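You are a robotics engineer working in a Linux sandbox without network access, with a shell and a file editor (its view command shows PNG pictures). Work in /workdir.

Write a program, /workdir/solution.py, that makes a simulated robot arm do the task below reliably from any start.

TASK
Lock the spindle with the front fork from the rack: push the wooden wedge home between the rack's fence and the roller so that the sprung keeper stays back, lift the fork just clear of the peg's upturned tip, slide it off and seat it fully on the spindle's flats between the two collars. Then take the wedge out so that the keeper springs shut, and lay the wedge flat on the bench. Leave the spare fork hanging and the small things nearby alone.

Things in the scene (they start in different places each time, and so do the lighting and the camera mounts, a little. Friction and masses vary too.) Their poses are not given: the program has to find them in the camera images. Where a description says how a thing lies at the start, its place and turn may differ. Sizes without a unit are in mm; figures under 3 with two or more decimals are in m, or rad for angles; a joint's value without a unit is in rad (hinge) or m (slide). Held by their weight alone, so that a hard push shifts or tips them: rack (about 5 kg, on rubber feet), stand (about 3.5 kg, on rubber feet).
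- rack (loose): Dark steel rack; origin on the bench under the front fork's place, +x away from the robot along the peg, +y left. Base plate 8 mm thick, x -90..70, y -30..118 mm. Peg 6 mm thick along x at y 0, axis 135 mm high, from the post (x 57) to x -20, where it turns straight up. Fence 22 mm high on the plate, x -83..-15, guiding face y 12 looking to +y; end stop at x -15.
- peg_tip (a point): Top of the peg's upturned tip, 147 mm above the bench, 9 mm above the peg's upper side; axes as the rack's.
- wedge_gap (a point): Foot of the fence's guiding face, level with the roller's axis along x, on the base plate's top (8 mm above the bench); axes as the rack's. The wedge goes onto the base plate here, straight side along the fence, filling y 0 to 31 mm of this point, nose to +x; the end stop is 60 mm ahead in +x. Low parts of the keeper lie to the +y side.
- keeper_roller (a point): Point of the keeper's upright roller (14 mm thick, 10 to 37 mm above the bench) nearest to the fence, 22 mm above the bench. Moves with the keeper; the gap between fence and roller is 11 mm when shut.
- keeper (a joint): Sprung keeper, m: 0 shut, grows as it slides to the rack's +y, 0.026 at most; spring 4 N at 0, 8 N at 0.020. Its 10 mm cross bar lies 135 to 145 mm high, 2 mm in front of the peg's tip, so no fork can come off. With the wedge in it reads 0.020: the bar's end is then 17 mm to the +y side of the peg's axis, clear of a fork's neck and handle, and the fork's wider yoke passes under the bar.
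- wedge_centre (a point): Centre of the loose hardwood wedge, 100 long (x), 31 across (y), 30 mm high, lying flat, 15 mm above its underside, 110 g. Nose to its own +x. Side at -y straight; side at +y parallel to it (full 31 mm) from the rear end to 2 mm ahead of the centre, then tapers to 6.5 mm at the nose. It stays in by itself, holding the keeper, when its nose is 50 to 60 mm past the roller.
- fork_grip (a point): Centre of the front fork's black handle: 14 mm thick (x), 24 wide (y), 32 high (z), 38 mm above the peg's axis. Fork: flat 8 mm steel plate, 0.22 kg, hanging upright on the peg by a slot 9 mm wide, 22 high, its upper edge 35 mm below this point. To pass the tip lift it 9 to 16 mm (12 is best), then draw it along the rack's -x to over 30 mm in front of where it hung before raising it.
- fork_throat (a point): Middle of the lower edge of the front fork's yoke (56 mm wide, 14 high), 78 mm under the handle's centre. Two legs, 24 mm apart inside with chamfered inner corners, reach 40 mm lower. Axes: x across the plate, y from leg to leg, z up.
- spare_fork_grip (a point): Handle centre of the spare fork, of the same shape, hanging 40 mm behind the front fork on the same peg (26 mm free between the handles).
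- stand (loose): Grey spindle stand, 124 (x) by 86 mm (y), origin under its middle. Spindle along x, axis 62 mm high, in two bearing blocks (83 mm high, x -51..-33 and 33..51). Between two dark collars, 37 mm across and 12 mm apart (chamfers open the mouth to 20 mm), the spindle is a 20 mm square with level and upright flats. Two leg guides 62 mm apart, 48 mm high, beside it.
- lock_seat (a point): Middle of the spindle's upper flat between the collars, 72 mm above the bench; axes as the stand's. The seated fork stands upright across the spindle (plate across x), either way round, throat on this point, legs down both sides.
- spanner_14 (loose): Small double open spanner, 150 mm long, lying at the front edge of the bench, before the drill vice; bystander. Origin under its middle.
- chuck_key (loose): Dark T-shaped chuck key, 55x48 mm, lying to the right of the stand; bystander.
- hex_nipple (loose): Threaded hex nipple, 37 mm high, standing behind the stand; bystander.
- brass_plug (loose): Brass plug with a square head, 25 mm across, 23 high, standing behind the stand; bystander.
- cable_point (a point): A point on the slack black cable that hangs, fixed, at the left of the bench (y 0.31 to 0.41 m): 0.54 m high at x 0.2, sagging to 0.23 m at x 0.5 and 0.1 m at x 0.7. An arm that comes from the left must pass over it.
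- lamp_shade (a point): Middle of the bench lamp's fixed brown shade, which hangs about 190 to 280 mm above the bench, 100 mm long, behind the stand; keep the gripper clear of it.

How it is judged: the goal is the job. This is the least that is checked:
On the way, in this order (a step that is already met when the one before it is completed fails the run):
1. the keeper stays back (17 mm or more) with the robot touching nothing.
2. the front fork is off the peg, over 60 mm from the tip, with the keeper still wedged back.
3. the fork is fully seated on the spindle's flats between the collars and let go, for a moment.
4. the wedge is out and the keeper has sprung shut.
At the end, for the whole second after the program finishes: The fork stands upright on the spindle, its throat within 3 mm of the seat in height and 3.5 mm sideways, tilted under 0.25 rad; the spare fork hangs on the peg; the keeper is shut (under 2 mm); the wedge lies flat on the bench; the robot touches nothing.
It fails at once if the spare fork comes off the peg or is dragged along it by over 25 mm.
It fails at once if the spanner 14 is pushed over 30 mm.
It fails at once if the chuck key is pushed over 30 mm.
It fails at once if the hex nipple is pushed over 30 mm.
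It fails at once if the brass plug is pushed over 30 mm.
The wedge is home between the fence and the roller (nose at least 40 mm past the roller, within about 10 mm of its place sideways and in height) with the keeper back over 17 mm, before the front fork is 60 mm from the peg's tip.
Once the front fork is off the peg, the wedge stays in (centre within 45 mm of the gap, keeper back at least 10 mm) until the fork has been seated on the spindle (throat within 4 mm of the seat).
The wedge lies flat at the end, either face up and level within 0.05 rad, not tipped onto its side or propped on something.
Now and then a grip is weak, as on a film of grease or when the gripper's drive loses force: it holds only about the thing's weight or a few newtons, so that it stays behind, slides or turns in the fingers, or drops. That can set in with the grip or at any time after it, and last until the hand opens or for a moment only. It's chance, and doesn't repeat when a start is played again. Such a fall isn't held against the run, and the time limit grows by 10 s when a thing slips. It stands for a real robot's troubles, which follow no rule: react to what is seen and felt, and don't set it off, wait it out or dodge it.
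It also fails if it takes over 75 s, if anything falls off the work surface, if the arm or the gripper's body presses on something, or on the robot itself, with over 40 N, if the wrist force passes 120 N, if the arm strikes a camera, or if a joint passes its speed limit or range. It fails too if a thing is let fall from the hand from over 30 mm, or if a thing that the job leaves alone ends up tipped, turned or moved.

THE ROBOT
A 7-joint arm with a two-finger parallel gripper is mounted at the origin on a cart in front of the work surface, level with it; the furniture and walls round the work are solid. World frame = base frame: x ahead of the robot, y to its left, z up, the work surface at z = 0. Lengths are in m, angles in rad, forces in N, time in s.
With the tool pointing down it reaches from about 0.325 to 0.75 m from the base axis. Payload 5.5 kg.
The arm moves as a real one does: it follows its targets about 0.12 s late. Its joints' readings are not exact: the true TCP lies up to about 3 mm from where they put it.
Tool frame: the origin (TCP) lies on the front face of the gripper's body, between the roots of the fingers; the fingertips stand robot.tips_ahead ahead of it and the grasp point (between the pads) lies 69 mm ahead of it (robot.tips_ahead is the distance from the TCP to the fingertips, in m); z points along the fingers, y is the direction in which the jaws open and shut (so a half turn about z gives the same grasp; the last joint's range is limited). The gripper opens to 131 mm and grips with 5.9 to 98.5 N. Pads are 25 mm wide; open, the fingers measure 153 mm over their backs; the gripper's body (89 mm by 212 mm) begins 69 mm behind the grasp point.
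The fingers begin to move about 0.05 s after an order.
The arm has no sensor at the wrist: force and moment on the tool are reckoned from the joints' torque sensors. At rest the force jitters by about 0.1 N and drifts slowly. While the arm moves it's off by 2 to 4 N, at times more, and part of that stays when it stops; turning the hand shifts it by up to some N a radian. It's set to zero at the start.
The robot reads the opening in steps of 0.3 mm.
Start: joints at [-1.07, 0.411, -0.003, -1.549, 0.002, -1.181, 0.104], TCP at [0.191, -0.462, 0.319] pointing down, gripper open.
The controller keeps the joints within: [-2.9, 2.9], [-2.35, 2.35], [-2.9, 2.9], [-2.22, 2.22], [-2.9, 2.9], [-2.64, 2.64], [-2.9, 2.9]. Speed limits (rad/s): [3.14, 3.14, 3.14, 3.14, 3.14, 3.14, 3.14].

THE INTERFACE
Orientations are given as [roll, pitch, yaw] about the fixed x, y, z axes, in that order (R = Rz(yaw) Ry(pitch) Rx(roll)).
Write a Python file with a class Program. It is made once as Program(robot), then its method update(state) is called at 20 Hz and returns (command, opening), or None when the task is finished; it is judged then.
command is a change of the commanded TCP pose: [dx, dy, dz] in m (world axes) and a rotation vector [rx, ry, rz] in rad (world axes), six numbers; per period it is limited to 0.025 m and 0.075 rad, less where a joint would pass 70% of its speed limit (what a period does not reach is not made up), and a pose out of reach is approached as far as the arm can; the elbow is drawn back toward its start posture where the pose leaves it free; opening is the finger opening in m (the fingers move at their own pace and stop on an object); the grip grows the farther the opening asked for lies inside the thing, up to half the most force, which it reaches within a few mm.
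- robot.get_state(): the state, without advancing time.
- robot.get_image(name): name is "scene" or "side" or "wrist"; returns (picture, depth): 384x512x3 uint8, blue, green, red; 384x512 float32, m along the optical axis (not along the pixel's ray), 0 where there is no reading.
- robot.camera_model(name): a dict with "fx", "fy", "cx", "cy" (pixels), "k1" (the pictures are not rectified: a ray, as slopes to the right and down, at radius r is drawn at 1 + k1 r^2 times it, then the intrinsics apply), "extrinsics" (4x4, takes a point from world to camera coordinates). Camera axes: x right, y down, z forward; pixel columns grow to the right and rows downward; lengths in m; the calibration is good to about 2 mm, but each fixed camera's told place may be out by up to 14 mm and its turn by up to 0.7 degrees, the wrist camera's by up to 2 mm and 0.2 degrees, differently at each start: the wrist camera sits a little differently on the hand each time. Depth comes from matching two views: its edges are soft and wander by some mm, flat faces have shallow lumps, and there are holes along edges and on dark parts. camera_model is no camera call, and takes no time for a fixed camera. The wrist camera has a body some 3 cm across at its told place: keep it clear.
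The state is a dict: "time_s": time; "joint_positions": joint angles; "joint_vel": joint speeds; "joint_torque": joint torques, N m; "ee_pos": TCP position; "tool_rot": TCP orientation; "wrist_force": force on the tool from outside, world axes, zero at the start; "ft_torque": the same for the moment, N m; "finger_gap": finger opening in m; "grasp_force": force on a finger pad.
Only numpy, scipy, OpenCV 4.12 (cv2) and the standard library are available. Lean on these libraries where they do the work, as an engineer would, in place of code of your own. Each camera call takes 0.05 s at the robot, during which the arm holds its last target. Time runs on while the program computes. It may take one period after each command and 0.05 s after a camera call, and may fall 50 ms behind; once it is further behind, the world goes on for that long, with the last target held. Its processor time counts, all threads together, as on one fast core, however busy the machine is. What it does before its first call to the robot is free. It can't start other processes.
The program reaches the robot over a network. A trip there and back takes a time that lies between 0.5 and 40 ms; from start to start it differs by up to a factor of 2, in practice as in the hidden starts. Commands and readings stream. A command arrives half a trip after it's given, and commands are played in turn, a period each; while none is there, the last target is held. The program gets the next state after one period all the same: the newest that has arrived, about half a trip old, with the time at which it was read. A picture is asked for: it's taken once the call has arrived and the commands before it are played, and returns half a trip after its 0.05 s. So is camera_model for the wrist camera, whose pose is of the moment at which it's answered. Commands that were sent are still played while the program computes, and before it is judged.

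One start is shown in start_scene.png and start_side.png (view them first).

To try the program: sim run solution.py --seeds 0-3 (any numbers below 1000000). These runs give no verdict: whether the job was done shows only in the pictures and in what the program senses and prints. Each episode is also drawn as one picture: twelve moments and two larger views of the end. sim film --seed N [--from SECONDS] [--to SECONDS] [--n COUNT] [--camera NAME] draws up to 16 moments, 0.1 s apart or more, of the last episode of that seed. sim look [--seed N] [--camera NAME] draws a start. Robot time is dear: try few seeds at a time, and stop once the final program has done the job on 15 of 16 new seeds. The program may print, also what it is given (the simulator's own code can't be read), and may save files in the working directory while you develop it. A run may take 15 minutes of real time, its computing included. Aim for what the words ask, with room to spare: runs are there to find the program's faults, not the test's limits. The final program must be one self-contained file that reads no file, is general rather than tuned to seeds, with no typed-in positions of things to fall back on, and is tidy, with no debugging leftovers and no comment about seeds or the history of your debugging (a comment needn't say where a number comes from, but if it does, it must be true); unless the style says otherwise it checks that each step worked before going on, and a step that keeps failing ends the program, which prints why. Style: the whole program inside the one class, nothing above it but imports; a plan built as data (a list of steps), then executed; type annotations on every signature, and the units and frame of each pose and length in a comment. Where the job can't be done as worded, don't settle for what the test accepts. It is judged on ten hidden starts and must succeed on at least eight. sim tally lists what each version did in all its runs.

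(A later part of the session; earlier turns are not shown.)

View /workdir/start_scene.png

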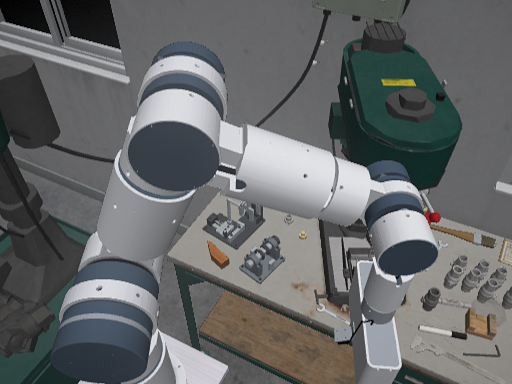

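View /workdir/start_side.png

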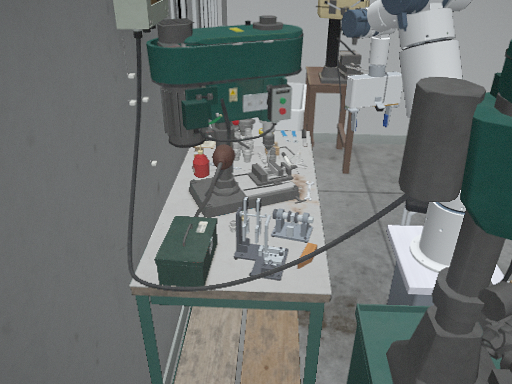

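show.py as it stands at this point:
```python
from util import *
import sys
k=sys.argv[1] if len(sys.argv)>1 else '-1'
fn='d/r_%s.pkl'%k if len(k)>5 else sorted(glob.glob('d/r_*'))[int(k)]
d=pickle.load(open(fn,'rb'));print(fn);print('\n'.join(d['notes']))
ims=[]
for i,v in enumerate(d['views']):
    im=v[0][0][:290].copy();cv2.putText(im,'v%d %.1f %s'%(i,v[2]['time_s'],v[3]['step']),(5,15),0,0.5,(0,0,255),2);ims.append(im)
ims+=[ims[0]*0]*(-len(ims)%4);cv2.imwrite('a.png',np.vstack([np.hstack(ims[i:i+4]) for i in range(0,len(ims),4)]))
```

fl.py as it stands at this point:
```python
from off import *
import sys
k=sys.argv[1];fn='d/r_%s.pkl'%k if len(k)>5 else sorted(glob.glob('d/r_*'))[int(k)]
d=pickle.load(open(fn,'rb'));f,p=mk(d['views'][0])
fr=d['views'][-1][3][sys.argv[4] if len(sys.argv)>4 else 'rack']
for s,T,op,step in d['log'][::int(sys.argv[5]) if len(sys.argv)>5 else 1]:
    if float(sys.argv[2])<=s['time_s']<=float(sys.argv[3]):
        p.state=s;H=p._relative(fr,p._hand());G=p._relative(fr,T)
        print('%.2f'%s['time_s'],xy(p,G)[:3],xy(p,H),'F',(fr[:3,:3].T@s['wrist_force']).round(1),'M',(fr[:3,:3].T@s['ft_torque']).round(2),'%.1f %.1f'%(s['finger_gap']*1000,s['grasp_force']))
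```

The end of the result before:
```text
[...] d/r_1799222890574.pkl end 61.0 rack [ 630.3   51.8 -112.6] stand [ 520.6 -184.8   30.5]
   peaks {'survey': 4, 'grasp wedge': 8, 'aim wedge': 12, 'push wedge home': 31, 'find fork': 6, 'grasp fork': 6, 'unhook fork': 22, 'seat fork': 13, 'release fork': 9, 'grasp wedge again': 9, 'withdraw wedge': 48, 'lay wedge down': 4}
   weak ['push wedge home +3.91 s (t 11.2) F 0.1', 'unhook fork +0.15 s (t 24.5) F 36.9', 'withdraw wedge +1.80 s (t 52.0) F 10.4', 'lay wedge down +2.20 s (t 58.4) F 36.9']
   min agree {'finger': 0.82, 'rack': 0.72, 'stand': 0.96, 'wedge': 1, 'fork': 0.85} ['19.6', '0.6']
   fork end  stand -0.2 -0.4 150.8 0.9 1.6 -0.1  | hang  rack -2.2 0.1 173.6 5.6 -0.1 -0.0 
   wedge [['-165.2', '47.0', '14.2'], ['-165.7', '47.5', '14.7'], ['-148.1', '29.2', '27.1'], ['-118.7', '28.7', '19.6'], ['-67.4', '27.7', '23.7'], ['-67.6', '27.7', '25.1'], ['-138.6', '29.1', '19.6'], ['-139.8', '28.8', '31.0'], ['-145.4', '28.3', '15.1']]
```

```bash
cd /workdir; python3 show.py -1 | cut -c1-150 | tail -32; cp a.png b.png; python3 fl.py -1 51.2 56.5 rack 2; echo; python3 show.py -3 | cut -c1-150 | tail -24; python3 fl.py -3 10.3 12.4 rack 2; echo; python3 fl.py -3 29.4 31 stand 2; echo;  python3 fl.py -2 8.3 10 rack 2
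```

View /workdir/a.png

View /workdir/b.png

```text
22.1   v6 rack 630.2 52.0 -1.2 0.0 0.0 -113.1 ag 0.74 | rack 0.5 0.4 -1.2 0.0 0.0 2.3 | stand 116.1 232.8 -0.7 0.0 0.0 -140.0 | hand 34.7 -0.3 -224.8 
22.1   v6 fork 628.1 52.3 172.5 5.6 -0.1 -113.1 ag 0.90 | rack -2.2 0.1 173.6 5.6 -0.1 -0.0 | stand 113.9 233.3 172.9 5.6 -0.1 -140.0 | hand 8.7 1.8 -
22.1 STEP grasp fork
24.4 STEP unhook fork
26.8 STEP find fork
27.6   v7 rack 630.6 52.2 -0.9 0.0 0.0 -110.8 ag 0.72 | rack 0.4 0.2 0.3 0.0 0.0 2.2 | stand 116.5 233.0 -0.4 0.0 0.0 -137.8 | hand 33.4 -0.6 -223.0 1
27.6   v7 fork 627.9 52.6 173.0 -5.9 0.1 -110.8 ag 0.88 | rack -2.8 0.1 173.9 -5.9 0.1 0.1 | stand 113.7 233.5 173.5 -5.9 0.1 -137.7 | hand 7.7 2.2 -5
27.6 STEP grasp fork
29.5 STEP unhook fork
30.7   v8 fork 627.6 52.5 184.6 7.3 0.2 -111.2 ag 0.88 | rack -3.0 -0.0 185.5 7.3 0.2 -0.3 | stand 113.5 233.4 185.1 7.3 0.2 -138.1 | hand -0.6 0.1 3.
34.0 STEP find fork
34.8   v9 rack 630.3 51.8 -0.9 0.0 0.0 -112.6 ag 0.73 | rack -0.3 -0.4 -0.0 0.0 0.0 -1.8 | stand 116.1 232.7 -0.4 0.0 0.0 -139.5 | hand 34.6 0.8 -223.
34.8   v9 fork 627.5 52.9 172.8 -16.1 -8.5 -112.7 ag 0.90 | rack -2.8 0.7 173.7 -16.1 -8.5 -0.1 | stand 113.4 233.8 173.3 -16.1 -8.5 -139.6 | hand 9.0
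34.8 STEP grasp fork
36.7 STEP unhook fork
37.7   v10 fork 627.2 52.8 184.4 5.4 0.6 -112.7 ag 0.88 | rack -3.2 0.7 185.2 5.4 0.6 -0.1 | stand 113.1 233.8 184.8 5.4 0.6 -139.6 | hand -0.4 0.1 4.
38.9 STEP seat fork
41.5   v11 fork 520.4 -184.0 222.1 -1.9 -1.0 26.3 ag 0.85 | rack -82.7 -246.7 223.0 -1.9 -1.0 139.0 | stand -0.1 -0.1 222.6 -1.9 -1.0 -0.6 | hand -0.4
41.5   v11 stand 520.6 -184.8 -0.9 0.0 0.0 30.5 ag 0.96 | rack -82.4 -247.4 -0.0 0.0 0.0 143.1 | stand 0.1 -0.9 -0.4 0.0 0.0 3.6 | hand 33.6 0.2 -216.
44.2   v12 fork 520.5 -184.7 150.6 0.2 -0.1 31.1 ag 0.85 | rack -82.5 -247.4 151.5 0.2 -0.1 143.7 | stand -0.0 0.1 151.5 0.2 -0.1 0.6 | hand -0.3 0.1 
44.2 STEP release fork
45.6   v13 fork 520.4 -185.2 150.0 0.9 1.6 30.4 ag 0.92 | rack -82.6 -247.8 150.8 0.9 1.6 143.0 | stand -0.2 -0.4 150.8 0.9 1.6 -0.1 | hand 10.0 -0.2 
45.6 STEP grasp wedge again
48.8   v14 wedge 566.2 87.0 24.3 -4.9 -36.1 -108.2 ag 1.00 | rack -67.6 27.7 25.1 -4.9 -36.1 4.4 | stand 53.9 270.2 25.1 -4.9 -36.1 -138.7 | hand 38.2
50.3 STEP withdraw wedge
54.0 STEP grasp wedge again
54.8   v15 wedge 495.8 96.3 18.8 3.1 -90.2 -110.6 ag 1.00 | rack -138.6 29.1 19.6 3.1 -90.2 2.0 | stand -16.2 281.7 19.6 3.1 -90.2 -141.2 | hand 46.7 
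56.3 STEP withdraw wedge
57.2   v16 wedge 494.6 96.2 30.1 -5.9 -87.0 -110.7 ag 1.00 | rack -139.8 28.8 31.0 -5.9 -87.0 1.9 | stand -17.4 281.6 31.0 -5.9 -87.0 -141.2 | hand 38
57.2 STEP lay wedge down
61.1   v17 wedge 488.9 96.3 14.2 10.3 0.2 -107.0 ag 1.00 | rack -145.4 28.3 15.1 10.3 0.2 5.6 | stand -23.1 281.9 15.1 10.3 0.2 -137.5 | hand -15.4 1.
61.1   keeper 0.6
51.23 [-156.9   28.3   33.4] [-145.1   27.6   31.4   -0.8    6.2    1.4] F [ 1.6 -1.1 -0.1] M [-0.33 -0.48 -0.04] 30.7 49.3
51.33 [-163.9   28.4   33.4] [-152.8   27.7   32.1   -1.     6.3    0.4] F [ 0.4 -3.1 -1.7] M [-0.68 -0.15 -0.16] 30.7 49.2
51.43 [-170.9   28.4   33.4] [-160.1   28.2   32.6   -0.4    5.9    1.5] F [ 0.4  0.7 -1.7] M [0.07 0.02 0.02] 30.7 49.2
51.53 [-177.8   28.4   33.4] [-166.6   29.4   33.     0.7    4.2    2.4] F [0.3 0.6 1.6] M [ 0.12 -0.13  0.03] 31.8 49.2
51.63 [-183.3   28.5   33.4] [-173.4   29.1   33.3    0.4    3.9    1.6] F [-0.1  1.5  1.2] M [ 0.28 -0.06  0.06] 30.4 49.2
51.73 [-186.3   28.5   33.4] [-180.    28.9   33.3    0.1    4.3    1.1] F [-0.8  0.7 -0.8] M [0.1  0.11 0.06] 30.4 49.2
51.83 [-187.1   28.5   33.4] [-184.2   29.    33.5    0.1    3.5    1.1] F [ 0.1  0.5 -0.1] M [ 0.1  -0.04  0.02] 31.0 49.2
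51.93 [-187.2   28.5   33.4] [-186.4   28.9   33.5    0.1    3.5    0.7] F [ 0.1 -0.7 -0.2] M [-0.03 -0.05 -0.03] 31.0 49.2
52.03 [-186.6   28.8   33.5] [-186.6   28.8   33.4    0.3    3.     0.2] F [-0.  -0.6  0.3] M [ 0.04 -0.05 -0.01] 31.0 10.4
52.13 [-186.6   28.8   33.5] [-186.6   28.8   33.4    0.2    3.    -0.4] F [-0.2 -1.1  0.2] M [-0.06 -0.01 -0.03] 31.0 10.4
52.23 [-186.6   28.8   33.5] [-186.6   28.8   33.5    0.2    2.9   -0.9] F [-0.2 -0.9  0.3] M [-0.03  0.   -0.01] 31.0 10.4
52.33 [-186.6   28.8   33.3] [-186.6   28.8   33.5    0.3    3.    -1.5] F [-0.9 -0.9  0.6] M [-0.02  0.04  0.01] 31.0 10.4
52.43 [-186.6   28.8   32. ] [-186.7   28.8   33.4    0.3    3.    -1.8] F [-0.6 -1.1  0.6] M [-0.04  0.02 -0.01] 31.0 10.4
52.53 [-186.6   28.8   29.3] [-186.7   28.7   33.3    0.4    2.5   -2.3] F [-1.1 -0.9  1. ] M [-0.02  0.13 -0.  ] 31.0 10.4
52.63 [-186.6   28.8   26. ] [-186.1   28.7   33.     0.7    0.1   -1.5] F [-3.5  0.4  0.5] M [0.09 0.5  0.14] 31.0 10.4
52.73 [-184.7   28.9   31.5] [-184.7   28.9   31.5    1.6   -3.1   -0.8] F [-3.2  1.7 23.6] M [0.27 0.48 0.13] 30.7 49.5
52.83 [-184.7   28.9   31.5] [-184.7   28.9   31.2    1.3   -2.3   -0.6] F [-11.2   2.5  47.6] M [0.51 2.34 0.17] 30.4 49.3
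52.93 [-184.7   28.9   31.5] [-184.7   28.9   31.3    1.4   -2.7   -0.9] F [-8.9  1.5 29.9] M [0.27 1.85 0.17] 30.4 49.3
53.03 [-184.7   28.9   31.5] [-184.7   29.    31.4    1.4   -2.8   -1.2] F [-8.7  1.2 25.7] M [0.22 1.79 0.17] 30.4 49.3
53.13 [-184.7   28.9   31.5] [-184.7   29.1   30.5    1.4   -2.6   -1.6] F [-2.9  1.6 -0. ] M [0.2  0.34 0.17] 35.6 0.0
53.23 [-184.7   28.9   31.5] [-184.8   28.7   30.8    1.    -3.    -1.6] F [-1.3  1.   1.3] M [0.15 0.16 0.15] 45.5 0.0
53.33 [-184.8   28.9   32.3] [-185.4   28.3   30.5    0.1   -1.7   -1.5] F [-3.6  1.   1.3] M [0.21 0.37 0.21] 46.9 0.0
53.43 [-185.1   28.9   37. ] [-185.1   28.5   30.9    0.3   -2.4   -1.3] F [-3.8  0.8  0.1] M [0.13 0.41 0.18] 46.9 0.0
53.53 [-185.9   28.9   47.2] [-184.8   28.6   33.3    1.    -3.5   -1.5] F [-1.2  1.   0.4] M [0.19 0.1  0.11] 47.1 0.0
53.63 [-186.9   28.9   59.6] [-186.6   28.3   39.6    1.1   -0.1   -2. ] F [-1.8  0.5 -0.2] M [0.09 0.19 0.11] 47.1 0.0
53.73 [-187.6   28.9   68. ] [-188.8   28.5   50.2    2.1    2.3   -1.6] F [-1.5  0.5 -1.2] M [0.03 0.25 0.11] 47.1 0.0
53.83 [-187.8   28.8   71.1] [-188.6   29.8   61.9    3.8   -0.8   -0.1] F [-2.4  0.5 -0.2] M [0.03 0.35 0.12] 47.1 0.0
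53.93 [-187.8   28.8   71.5] [-187.6   29.5   69.3    3.6   -4.3   -0.5] F [-1.9  1.3  0.6] M [0.15 0.25 0.16] 47.1 0.0
54.03 [-187.7   28.8   71. ] [-188.1   29.3   71.1    2.8   -3.2   -0.6] F [-1.6  0.8 -1.2] M [0.03 0.28 0.11] 47.1 0.0
54.13 [-187.1   28.8   68.8] [-188.3   29.    71.1    1.9   -2.3   -0.6] F [-2.2  1.  -0.7] M [0.1  0.3  0.15] 48.8 0.0
54.23 [-186.1   28.8   65.5] [-187.7   29.2   71.3    1.9   -3.4   -0. ] F [-1.9  0.4 -0.9] M [0.01 0.28 0.1 ] 49.0 0.0
54.33 [-185.5   28.8   63.4] [-186.6   29.3   70.5    1.3   -4.4    0.7] F [-2.1 -0.4  0.8] M [-0.03  0.25  0.08] 49.0 0.0
54.43 [-185.4   28.8   63. ] [-185.9   28.3   66.9   -0.8   -2.9   -0.6] F [-2.1  0.4 -0.2] M [0.05 0.27 0.11] 49.0 0.0
54.53 [-185.4   28.8   63. ] [-185.8   27.2   64.3   -2.3   -0.5   -1.8] F [-3.2  1.1  2.3] M [0.27 0.23 0.22] 49.0 0.0
54.63 [-185.4   28.8   63. ] [-185.6   28.1   63.5   -1.3   -0.2   -0.5] F [-3.  -0.4  1.5] M [0.03 0.27 0.1 ] 49.0 0.0
54.73 [-185.4   28.8   63. ] [-185.4   28.4   63.4   -0.7   -0.3    0.1] F [-3.8 -0.1  1. ] M [0.06 0.41 0.18] 49.0 0.0
54.89 [-184.9   28.8   62.3] [-185.2   28.7   63.3   -0.2   -0.6    0.6] F [-3.6  0.2 -0.2] M [0.02 0.44 0.17] 49.0 0.0
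54.99 [-183.1   28.8   60.1] [-183.3   29.4   63.2    1.5   -5.6   -0.1] F [-2.6  0.1 -0.4] M [0.01 0.34 0.11] 49.0 0.0
55.09 [-180.7   28.9   56. ] [-180.4   31.2   61.9    5.2  -20.3    0.2] F [-2.2 -0.   0.7] M [0.02 0.27 0.13] 49.0 0.0
55.19 [-178.8   29.    50. ] [-179.7   32.1   58.6    5.7  -42.7    2. ] F [-2.5 -0.3  1.3] M [0.02 0.3  0.1 ] 49.0 0.0
55.29 [-178.2   29.    42.7] [-177.9   32.2   54.1    5.2  -68.6    3.4] F [-2.7  0.6  2.3] M [0.17 0.29 0.16] 49.0 0.0
55.39 [-178.1   29.    34.9] [-176.8   32.3   47.9    4.2  -84.7    6.1] F [-3.1  0.8  2.7] M [0.2  0.31 0.18] 49.0 0.0
55.49 [-178.1   29.    28.6] [-176.1   31.9   40.4    2.6  -90.8    7.9] F [-3.3  0.7  2.6] M [0.19 0.33 0.17] 49.0 0.0
55.59 [-178.1   29.    25.1] [-176.9   30.6   32.7    0.9  -90.5    5.1] F [-1.6  0.3  2.6] M [0.17 0.11 0.09] 49.0 0.0
55.69 [-178.1   29.    24.1] [-177.8   30.    27.1    0.1  -89.5    3.2] F [-1.5  0.4  1.1] M [0.14 0.21 0.1 ] 49.0 0.0
55.79 [-178.1   29.    24.1] [-178.1   30.    24.6   -0.   -89.5    3.3] F [-1.3 -0.2  0.9] M [0.07 0.2  0.04] 49.0 0.0
55.89 [-178.1   29.    24.1] [-177.9   29.8   24.1    0.4  -90.2    2.8] F [-2.1 -0.7  0.4] M [-0.05  0.32  0.05] 49.0 0.0
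55.99 [-178.1   29.    24.1] [-177.7   29.3   24.3    0.2  -90.9    1.9] F [-1.8 -0.2  0. ] M [-0.01  0.33  0.07] 49.0 0.0
56.09 [-178.1   29.    24.1] [-177.7   29.1   24.4    0.3  -90.9    1.4] F [-2.2  0.7 -0.2] M [0.07 0.38 0.14] 43.8 0.0
56.19 [-178.1   29.    24.1] [-177.8   28.9   24.3    0.4  -90.9    1.3] F [-3.1  1.   1.4] M [0.17 0.49 0.17] 30.7 49.2
56.29 [-178.1   29.    24.1] [-177.8   28.9   24.3    0.5  -90.8    1.1] F [-3.9  1.9  6.5] M [0.48 0.58 0.19] 30.7 49.2
56.39 [-178.1   29.    24.9] [-177.8   28.9   24.3    0.6  -90.9    1.2] F [-3.4  2.1  7.1] M [0.55 0.48 0.17] 30.7 49.2
56.49 [-178.1   29.    27.4] [-177.8   28.9   24.3    0.5  -91.1    1.3] F [-2.9  2.3  4.7] M [0.56 0.39 0.19] 30.7 49.2

19.2   v5 wedge 549.8 23.1 30.1 3.5 -63.5 109.3 ag 1.00 | rack -67.8 28.0 29.5 3.5 -63.5 8.9 | stand 18.0 135.4 29.3 3.5 -63.5 141.1 | hand 44.2 0.4 -
19.2   keeper 19.8
19.2 STEP find fork
21.8   v6 rack 620.2 3.1 0.1 0.0 0.0 100.3 ag 0.76 | rack 0.2 1.0 -0.5 0.0 0.0 -0.2 | stand 89.0 117.7 -0.7 0.0 0.0 132.1 | hand 35.4 -0.2 -224.1 151.
21.8   v6 fork 618.8 3.0 173.5 2.2 -4.6 100.1 ag 0.88 | rack -1.5 0.1 173.3 2.2 -4.6 -0.2 | stand 87.6 117.5 172.7 2.2 -4.6 131.9 | hand 9.4 1.2 -52.7
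21.8 STEP grasp fork
24.1 STEP unhook fork
25.2   v7 fork 618.6 3.2 185.6 0.3 0.6 100.4 ag 0.85 | rack -1.6 0.3 185.4 0.3 0.6 0.2 | stand 87.4 117.7 184.8 0.3 0.6 132.2 | hand -0.6 0.0 4.6 150.
26.4 STEP seat fork
27.9   v8 fork 527.8 -111.0 222.6 1.9 0.1 -30.6 ag 0.88 | rack -103.4 -104.2 222.5 1.9 0.1 -130.9 | stand 0.3 0.7 221.8 1.9 0.1 1.2 | hand -0.7 0.0 4.
27.9   v8 stand 527.4 -112.7 0.8 0.0 0.0 -30.2 ag 0.99 | rack -104.0 -105.9 0.7 0.0 0.0 -130.5 | stand -0.1 -1.0 0.1 0.0 0.0 1.6 | hand 30.8 0.3 -215.
30.4   v9 fork 527.7 -113.6 151.0 4.9 -0.5 -28.8 ag 0.78 | rack -103.7 -106.8 150.9 4.9 -0.5 -129.0 | stand 0.4 -0.9 150.1 4.9 -0.5 1.5 | hand -0.9 0.
30.4 STEP release fork
31.0 STEP find fork
32.5   v11 fork 527.2 -113.2 151.1 1.8 -4.1 -29.4 ag 0.88 | rack -104.2 -106.4 151.0 1.8 -4.1 -129.7 | stand -0.1 -0.6 150.3 1.8 -4.1 0.8 | hand 10.6 
32.5 STEP release fork
33.4   v12 fork 527.4 -113.3 151.1 2.0 2.7 -30.0 ag 0.85 | rack -104.1 -106.4 151.0 2.0 2.7 -130.2 | stand 0.0 -0.6 150.3 2.0 2.7 0.3 | hand 10.1 0.2 
33.4 STEP grasp wedge again
36.4   v13 wedge 549.7 23.7 30.3 4.7 -66.7 105.2 ag 1.00 | rack -68.1 27.6 30.1 4.7 -66.7 4.9 | stand 18.2 136.9 29.4 4.7 -66.7 135.4 | hand 37.7 10.1
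37.8 STEP withdraw wedge
39.7   v14 wedge 471.1 16.7 28.6 -176.0 -38.4 107.4 ag 1.00 | rack -147.0 28.5 28.5 -176.0 -38.4 7.2 | stand -60.1 127.6 27.8 -176.0 -38.4 137.7 | han
39.7 STEP lay wedge down
44.0   v15 wedge 470.2 36.2 15.3 -6.5 -4.4 100.1 ag 1.00 | rack -146.0 48.0 15.2 -6.5 -4.4 -0.2 | stand -61.6 147.0 14.5 -6.5 -4.4 130.3 | hand -15.0 
44.0   keeper -0.2
10.36 [-152.9   26.3   37. ] [-160.5   26.5   37.3    0.    -4.4    1.9] F [ 0.6  3.6 -0.4] M [-0.07  0.24  0.32] 32.1 47.8
10.46 [-148.4   26.2   37. ] [-158.5   26.    36.7   -0.2    1.3    0.9] F [-5.2  4.3  2.9] M [-0.16  1.45  0.38] 32.1 47.7
10.56 [-143.9   26.1   37. ] [-156.3   26.1   36.1    0.2    6.2    0.9] F [-9.6  5.2  1.1] M [0.05 2.44 0.41] 32.1 49.2
10.66 [-139.4   26.    37. ] [-152.8   26.2   35.8    0.6    8.4    1.4] F [-10.6   4.5   1.1] M [0.16 2.8  0.38] 32.3 49.2
10.76 [-134.9   25.9   37. ] [-149.    26.2   35.6    0.6    9.8    1.6] F [-11.5   3.9   0.6] M [0.13 3.04 0.36] 32.3 49.2
10.86 [-130.4   25.8   37. ] [-138.9   26.2   36.9    0.1   -1.9    2.7] F [-2.8  6.7  2.1] M [0.34 1.04 0.56] 30.4 49.2
10.96 [-125.9   25.6   37. ] [-138.7   26.1   36.6    0.7    7.5    1.9] F [-14.8   8.   17.3] M [0.93 3.78 0.5 ] 30.4 49.2
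11.06 [-121.4   25.5   37. ] [-138.5   26.1   36.5    1.2   16.6    1.5] F [-24.5  11.7  30.9] M [1.7  6.19 0.64] 30.4 49.2
11.16 [-116.9   25.4   37. ] [-138.    26.2   36.3    1.7   24.9    2.7] F [-35.1  11.3  30.5] M [1.81 8.05 0.7 ] 30.4 49.2
11.26 [-112.5   25.3   37. ] [-135.3   26.2   35.5    1.9   28.6    1.9] F [-35.2  11.5  33.4] M [2.11 8.6  0.57] 30.4 49.4
11.36 [-133.7   26.2   35.3] [-131.9   26.3   35.     2.2   30.6    1.8] F [-32.3  12.6  28.8] M [2.14 8.44 0.66] 30.7 49.4
11.46 [-133.7   26.2   35.3] [-131.3   26.2   35.     2.    30.5    2.4] F [-14.4   8.5  26.9] M [1.17 3.52 0.56] 30.7 49.3
11.56 [-133.7   26.2   35.3] [-131.5   26.3   34.8    1.4   30.2    3.3] F [-7.2  9.1 33.3] M [1.38 1.96 0.51] 30.7 49.3
11.66 [-131.5   26.3   34.8] [-131.5   26.3   34.8    1.2   30.5    3.5] F [-6.   9.2 37.1] M [1.47 1.71 0.46] 30.7 49.3
11.76 [-131.5   26.3   34.8] [-131.5   26.3   34.8    1.    31.3    3.6] F [-5.6  9.7 37. ] M [1.55 1.64 0.47] 30.7 49.3
11.86 [-131.5   26.3   34.8] [-131.4   26.3   34.7    0.6   32.6    4.4] F [-5.7  8.7 38.3] M [1.52 1.51 0.35] 30.7 49.3
11.96 [-131.5   26.3   34.8] [-131.4   26.3   34.7    0.5   33.3    4.7] F [-6.   9.6 42.2] M [1.76 1.67 0.39] 30.7 49.3
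12.06 [-131.5   26.3   34.8] [-131.6   26.5   32.8    0.7   34.7    4.3] F [1.9 4.4 1.5] M [ 0.12 -0.25  0.37] 35.6 0.0
12.16 [-131.5   26.3   34.8] [-130.    26.5   33.6    0.9   31.8    4.3] F [4.8 3.9 1.3] M [ 0.14 -0.27  0.37] 45.5 0.0
12.26 [-131.5   26.3   35.6] [-131.8   26.3   32.4    1.    35.4    3.6] F [1.4 5.2 0.8] M [ 0.14 -0.16  0.44] 46.9 0.0
12.36 [-131.7   26.3   40.3] [-131.4   26.3   33.6    0.9   33.3    3.7] F [1.6 4.2 0.6] M [ 0.13 -0.13  0.37] 46.9 0.0

29.48 [  0.    0.  168.4] [  -0.1   -0.1  178.     0.3  152.  1570.4] F [-1.9  8.7  0.3] M [0.83 0.03 0.34] 13.7 49.2
29.58 [  0.    0.  162.4] [  -0.     0.   172.     0.2  152.  1570.6] F [-1.7  6.1 -1.9] M [0.55 0.08 0.26] 13.7 49.2
29.68 [  0.    0.  156.5] [   0.1    0.1  166.2   -0.   152.1 1570.7] F [-2.   8.  -1.3] M [0.67 0.08 0.34] 13.7 49.2
29.78 [  0.    0.  151.6] [   0.4   -0.1  160.6   -0.8  152.5 1570.9] F [-3.7  7.5  1. ] M [0.53 0.15 0.46] 14.8 0.0
29.88 [  0.    0.  148.2] [   0.1    0.   154.9   -0.2  152.3 1571. ] F [-2.7  6.7  0.3] M [0.48 0.13 0.35] 15.1 0.0
29.98 [  0.    0.  146.3] [  -0.     0.1  150.3    0.4  152.2 1571. ] F [-2.7  7.1  1.2] M [0.58 0.1  0.36] 15.1 0.0
30.08 [  0.4  -0.1 149.6] [   0.5   -0.2  149.5   -0.7  153.4 1571.5] F [-8.9 10.7 26.7] M [1.13 1.63 0.28] 13.7 49.3
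30.18 [  0.4  -0.1 149.6] [   0.5   -0.1  149.5   -0.5  153.8 1572. ] F [-8.7 11.4 25.8] M [1.13 1.64 0.28] 13.7 49.3
30.28 [  0.4  -0.1 149.6] [   0.4   -0.2  149.5   -0.4  153.8 1571.9] F [-8.5 11.7 25.3] M [1.07 1.63 0.28] 13.7 49.3
30.43 [  0.4  -0.1 149.6] [   0.4   -0.1  149.5   -0.5  153.8 1572.2] F [-8.1 11.7 24.7] M [1.01 1.6  0.28] 13.7 49.3
30.53 [  0.4  -0.1 149.6] [  -0.6    0.1  147.8    2.   153.1 1571.9] F [-3.2  8.1 -0.6] M [0.59 0.17 0.34] 28.2 0.0
30.63 [  0.4  -0.1 149.8] [   0.     0.2  148.4    0.6  153.2 1572. ] F [-3.8  7.  -1.3] M [0.39 0.22 0.42] 48.5 0.0
30.73 [ -0.3   0.  148. ] [   0.4   -0.1  148.8   -0.4  153.4 1571.6] F [-2.   8.6 -0.2] M [0.43 0.09 0.37] 53.4 0.0
30.83 [ -0.3   0.  148. ] [  -0.3   -0.4  148.3    1.   153.8 1571.2] F [-1.5  6.9  0.2] M [0.52 0.11 0.22] 54.0 0.0
30.93 [ -0.3   0.  148. ] [   0.    -0.2  148.6    0.2  153.9 1571.5] F [-1.8  6.8 -0.3] M [0.42 0.11 0.3 ] 54.0 0.0

8.31 [-186.6   28.1   36.8] [-184.8   28.    38.8   -0.9   -2.6 1453.4] F [ 1.8  1.8 -0.7] M [ 0.    0.18 -0.16] 30.7 49.2
8.41 [-186.6   28.1   36.8] [-185.6   30.2   39.5   -3.9   -5.4 1346.5] F [2.4 1.1 0.6] M [ 0.09  0.03 -0.13] 30.7 49.2
8.51 [-186.6   28.1   36.8] [-186.    30.4   39.5   -3.    -5.6 1222.4] F [2.1 0.8 0. ] M [-0.    0.07 -0.13] 31.5 49.2
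8.61 [-186.6   28.1   36.8] [-186.4   30.3   39.3   -1.5   -5.3 1093.8] F [-0.   0.6  2.2] M [-0.02  0.24 -0.02] 32.1 49.2
8.71 [-186.6   28.1   36.8] [-186.1   30.5   39.3   -1.    -6.1  964.2] F [-0.9 -0.9  2.2] M [0.13 0.08 0.03] 32.1 49.2
8.81 [-186.6   28.1   36.8] [-184.6   29.8   40.8   -2.4   -7.9  834. ] F [ 0.5 -2.4 32.3] M [-0.26  0.36  0.03] 23.3 49.2
8.91 [-186.6   28.1   36.8] [-184.6   28.6   41.1   -2.5   -6.7  728.6] F [-1.7 -5.7 35.6] M [-1.01  1.17  0.15] 26.9 49.2
9.01 [-186.6   28.1   36.8] [-187.5   28.    40.2    0.3   -1.   693.5] F [-6.3 -5.  26.4] M [-0.57  2.37  0.14] 43.3 49.2
9.11 [-186.6   28.1   37.6] [-187.8   27.7   40.1    0.5   -0.2  682.7] F [-6.5 -6.2 20.1] M [-0.89  2.2   0.21] 46.6 9.2
9.21 [-186.9   27.8   42.2] [-188.2   27.9   40.     0.9    0.4  677.9] F [-7.3 -6.  20.7] M [-0.9   2.43  0.22] 46.9 9.3
9.31 [-187.5   27.4   52.4] [-187.8   27.5   40.5   -0.2    1.1  674.8] F [-1.5 -1.9  7.5] M [-0.48  0.9   0.05] 47.1 3.0
9.41 [-188.2   26.8   64.8] [-187.8   28.    45.5    0.7    0.4  673.7] F [1.  0.5 0.9] M [-0.01 -0.01 -0.01] 47.1 0.0
9.51 [-188.7   26.4   73.3] [-190.2   28.9   55.7    3.8    2.8  678.3] F [-0.1  2.  -0.7] M [0.03 0.08 0.03] 47.1 0.0
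9.61 [-188.9   26.2   76.4] [-189.3   27.8   67.7    1.8   -0.8  677.5] F [1.  1.3 0.3] M [-0.08  0.05 -0.01] 47.1 0.0
9.71 [-188.9   26.2   76.8] [-188.6   27.3   74.7    0.7   -2.9  677.2] F [-0.   2.8  1.5] M [-0.04 -0.01  0.09] 47.1 0.0
9.81 [-188.9   26.2   78.6] [-188.9   26.5   76.7   -0.2   -1.5  676.7] F [1.2 1.9 1.1] M [-0.01  0.03  0.01] 47.1 0.0
9.91 [-188.9   26.2   89.5] [-188.8   25.7   77.6   -1.8    0.2  676.5] F [-0.5  1.4  1.1] M [ 0.05 -0.06  0.07] 48.8 0.0
```

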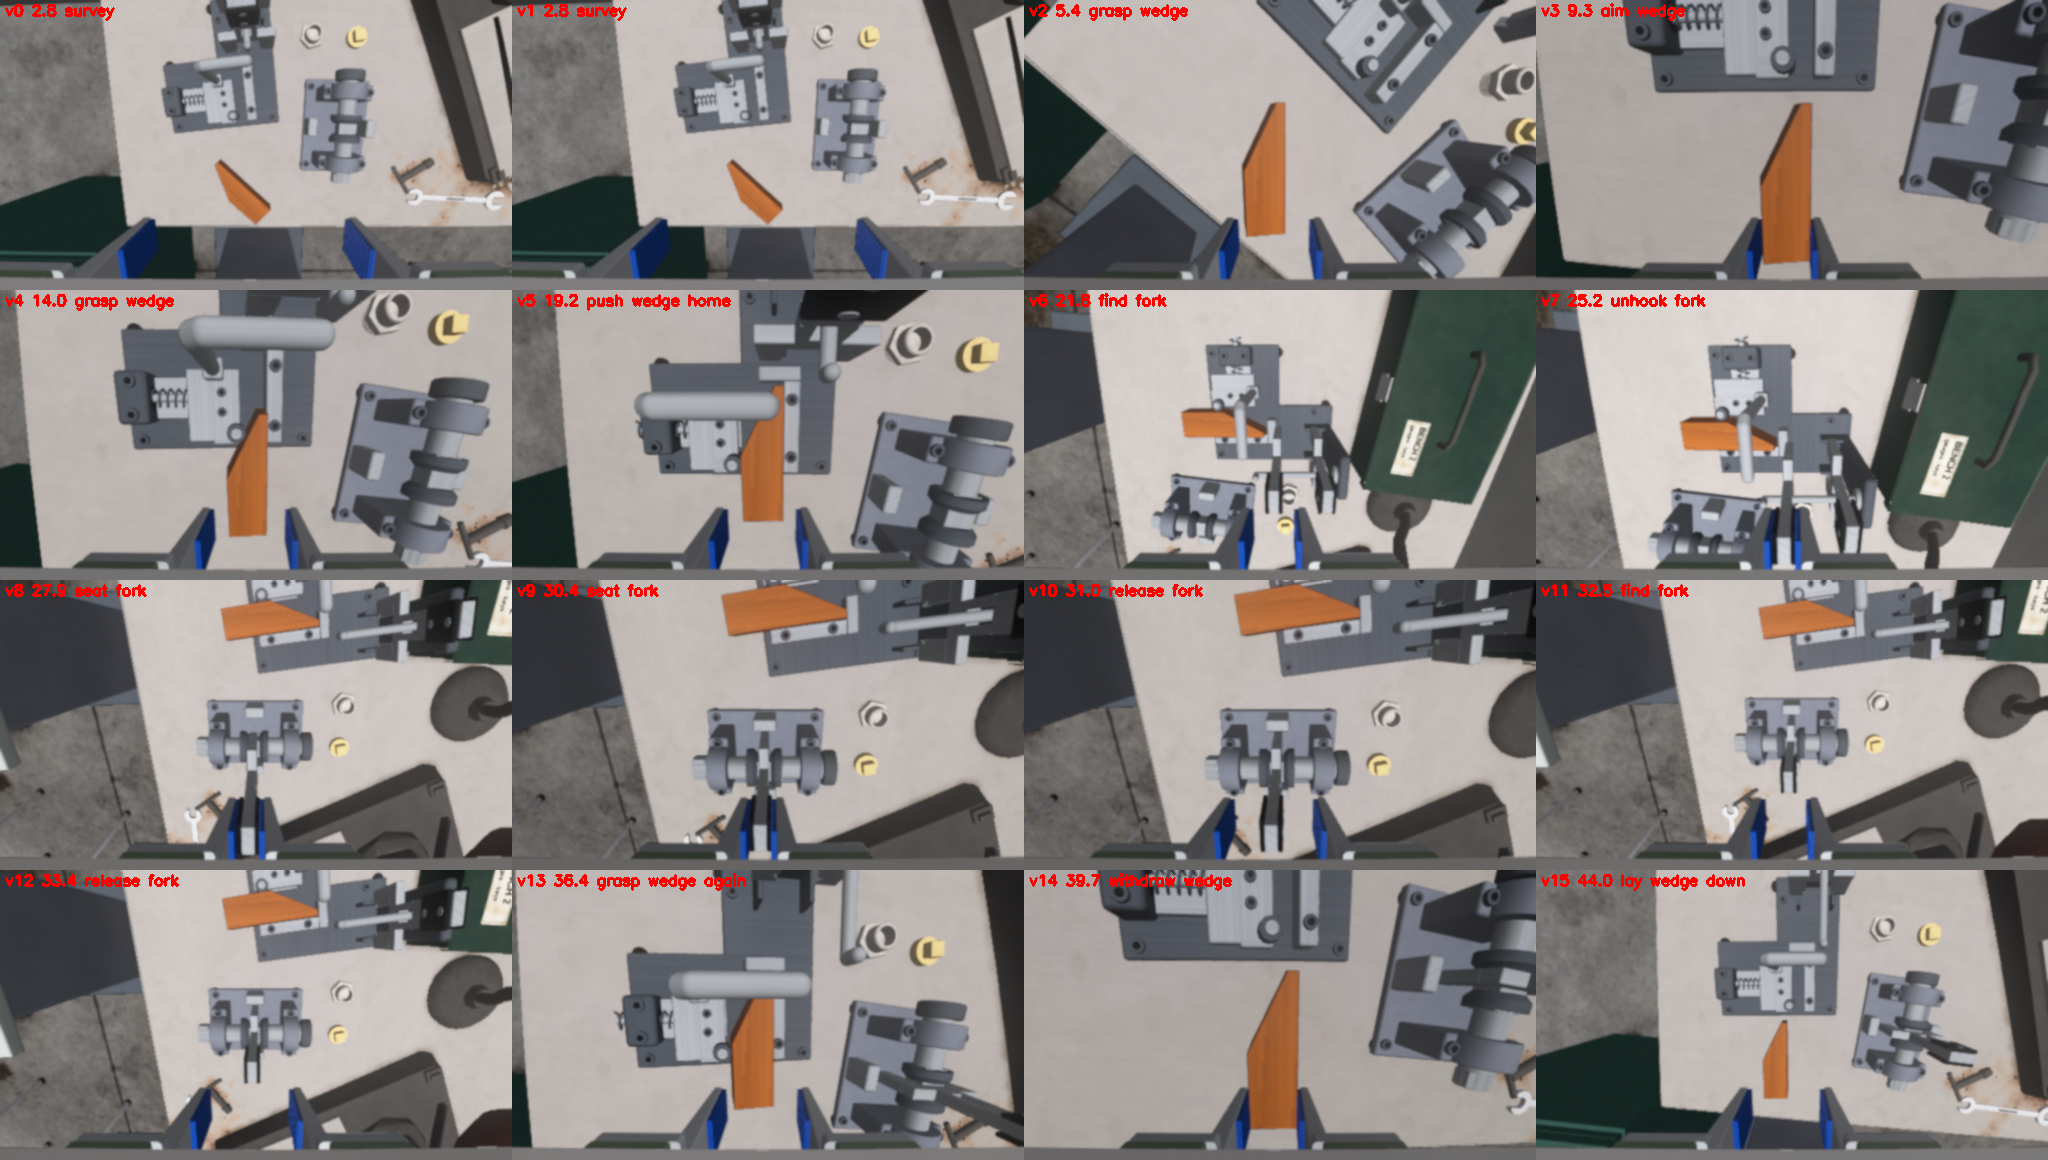

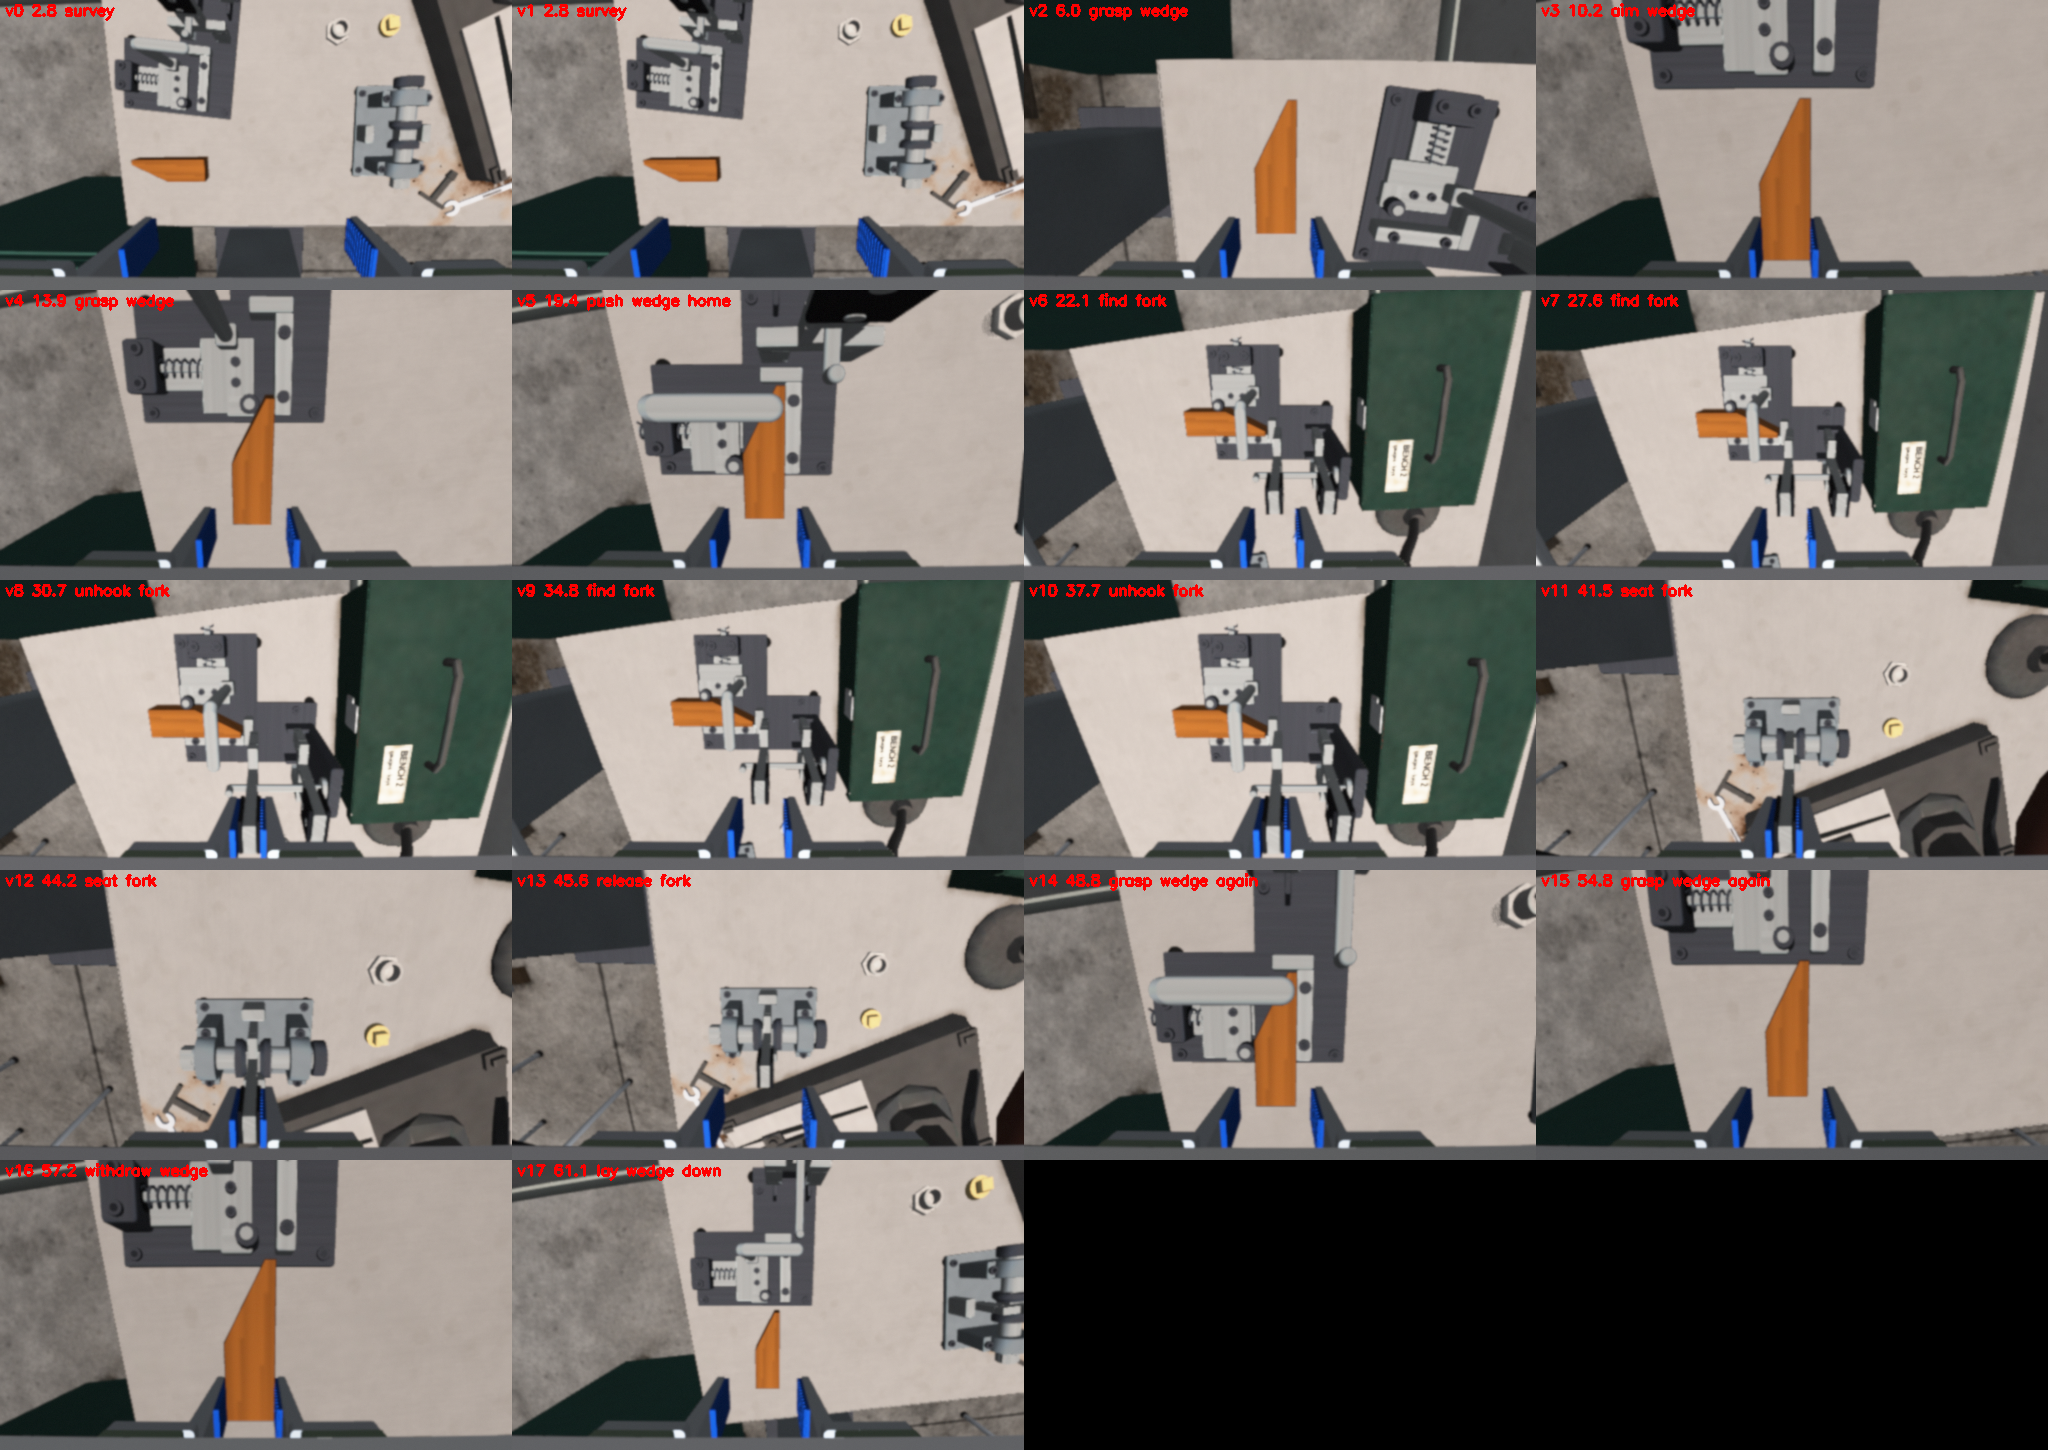

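```bash
cd /workdir; python3 show.py -3 | grep "v4 " | cut -c1-220; python3 fl.py -3 15.2 18.2 rack 2
```

```text
14.0   v4 wedge 508.9 18.5 21.5 -9.9 -116.7 113.7 ag 1.00 | rack -108.0 28.4 20.6 -9.9 -116.7 9.8 | stand -22.8 129.5 20.7 -9.9 -116.7 145.5 | hand 26.3 4.5 -50.8 92.1 -116.4 -1.9
15.21 [-148.9   26.    24.8] [-148.9   26.1   24.9 -149.7 -116.3   11.8] F [1.6 4.5 1.4] M [0.25 0.03 0.42] 49.0 0.0
15.31 [-148.9   26.    24.8] [-148.9   25.4   25.  -150.1 -116.8   11.3] F [1.5 5.4 0.2] M [0.27 0.15 0.49] 49.0 0.0
15.41 [-148.9   26.    24.8] [-149.1   25.7   24.9 -150.  -116.7   12. ] F [1.9 5.4 0.6] M [0.27 0.1  0.5 ] 43.8 0.0
15.51 [-148.9   26.    24.8] [-149.6   25.9   24.7 -150.  -115.8   12.7] F [1.3 4.3 1.2] M [0.24 0.21 0.43] 32.1 47.8
15.61 [-148.9   26.    24.8] [-149.7   25.8   24.6 -150.2 -115.8   13. ] F [1.4 4.6 1. ] M [0.28 0.12 0.45] 32.1 47.8
15.71 [-148.2   26.    25. ] [-149.8   25.8   24.6 -150.1 -115.9   13.2] F [1.9 4.5 1.2] M [ 0.24 -0.09  0.46] 32.1 47.8
15.81 [-146.1   26.    25.6] [-149.8   25.8   24.6 -150.  -115.6   14. ] F [0.8 4.  1.1] M [0.06 0.17 0.37] 32.1 47.7
15.91 [-142.4   26.    26.7] [-149.8   25.1   24.7 -148.8 -108.5   16.9] F [-2.7 11.4  1.1] M [1.45 0.79 0.85] 32.1 48.0
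16.01 [-138.1   26.    28. ] [-149.5   25.1   23.8 -139.4  -93.5   15.6] F [-10.7  13.4  20.4] M [2.01 1.9  0.58] 31.8 49.2
16.11 [-133.8   26.    29.3] [-149.1   25.2   23.6 -124.7  -75.3   14.4] F [-14.8  14.3  13.9] M [2.73 3.27 0.64] 31.2 49.3
16.21 [-129.5   26.    30.6] [-148.4   25.3   23.5 -108.3  -55.7   12.4] F [-19.6  16.4   8.9] M [3.11 4.5  0.75] 31.0 49.3
16.31 [-125.2   26.1   31.9] [-146.8   25.3   23.9  -91.6  -37.6   10.4] F [-23.1  17.3   6.8] M [3.14 5.4  0.77] 31.0 49.3
16.41 [-120.9   26.1   33.1] [-143.2   25.4   25.   -75.   -23.6    8.9] F [-23.7  15.6   8.4] M [3.01 5.44 0.68] 31.0 49.2
16.51 [-116.6   26.1   34.4] [-139.3   25.4   26.2  -58.4   -9.9    7.2] F [-24.6  14.8   7.3] M [2.81 5.56 0.65] 31.0 49.2
16.61 [-112.5   26.1   35.6] [-133.5   25.5   27.6  -41.6   -0.4    5.5] F [-18.4  14.2   0.1] M [2.39 4.49 0.72] 31.0 49.0
16.71 [-109.1   26.1   36.3] [-128.1   25.7   29.6  -25.5    8.8    3.8] F [-18.1  12.4  -3. ] M [2.09 4.54 0.57] 31.0 48.9
16.81 [-106.6   26.1   36.6] [-124.4   25.7   31.7  -12.2   17.8    2.4] F [-20.   12.1  -4.9] M [2.09 4.93 0.59] 31.0 48.9
16.91 [-104.5   26.1   36.6] [-120.9   25.7   33.3   -4.3   22.2    1.8] F [-19.4  12.4  -4.5] M [2.14 5.16 0.66] 31.0 48.9
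17.01 [-102.5   26.2   36.6] [-117.9   25.8   33.7   -1.2   22.8    0.6] F [-17.5  11.5  -2.2] M [1.89 3.99 0.56] 31.0 48.9
17.11 [-101.6   26.2   36.6] [-110.    25.9   35.2   -0.2   10.9   -0.2] F [-7.3  9.9  0.3] M [1.32 2.   0.49] 31.0 48.8
17.21 [-102.    26.1   36.4] [-106.7   26.    35.8    0.5    7.7   -0.8] F [-6.  10.5  2.5] M [1.15 1.61 0.52] 31.0 48.8
17.31 [-103.3   26.1   35.7] [-106.6   26.    35.8    0.8    8.1   -1. ] F [-6.5 10.   3.9] M [1.16 1.59 0.46] 31.0 48.8
17.41 [-105.5   26.    34.5] [-106.6   26.1   35.8    0.8    8.1   -1. ] F [-6.5 10.   3.7] M [1.17 1.62 0.47] 31.0 48.8
17.51 [-107.6   26.    33.4] [-106.5   26.    35.6    0.7    6.9   -0.7] F [-6.5  9.9  7.2] M [1.3  1.57 0.45] 31.0 48.8
17.61 [-108.7   25.9   32.8] [-106.4   26.2   34.7    0.8    3.     0.7] F [-2.6 12.4 11.6] M [1.69 0.6  0.66] 30.7 49.1
17.71 [-109.1   25.9   32.6] [-106.2   26.4   34.     0.9   -0.2    2.3] F [-0.8 14.3 13.7] M [ 2.15 -0.01  0.7 ] 30.7 49.2
17.81 [-109.1   25.9   32.6] [-106.2   26.4   33.5    0.9   -1.7    2.6] F [ 0.9 15.2 15.3] M [ 2.16 -0.46  0.76] 30.7 49.2
17.91 [-109.1   25.9   32.6] [-107.8   25.2   32.7   -0.3    0.7    0.9] F [0.9 4.7 0.8] M [ 0.09 -0.04  0.45] 35.9 0.0
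18.01 [-109.1   25.9   32.6] [-108.7   25.2   32.5   -0.4    1.8    1. ] F [1.3 5.1 1. ] M [ 0.15 -0.05  0.43] 45.5 0.0
18.11 [-109.1   25.9   33.4] [-109.4   24.7   32.    -0.6    2.6    0. ] F [2.5 3.4 1. ] M [ 0.05 -0.09  0.41] 46.9 0.0
```

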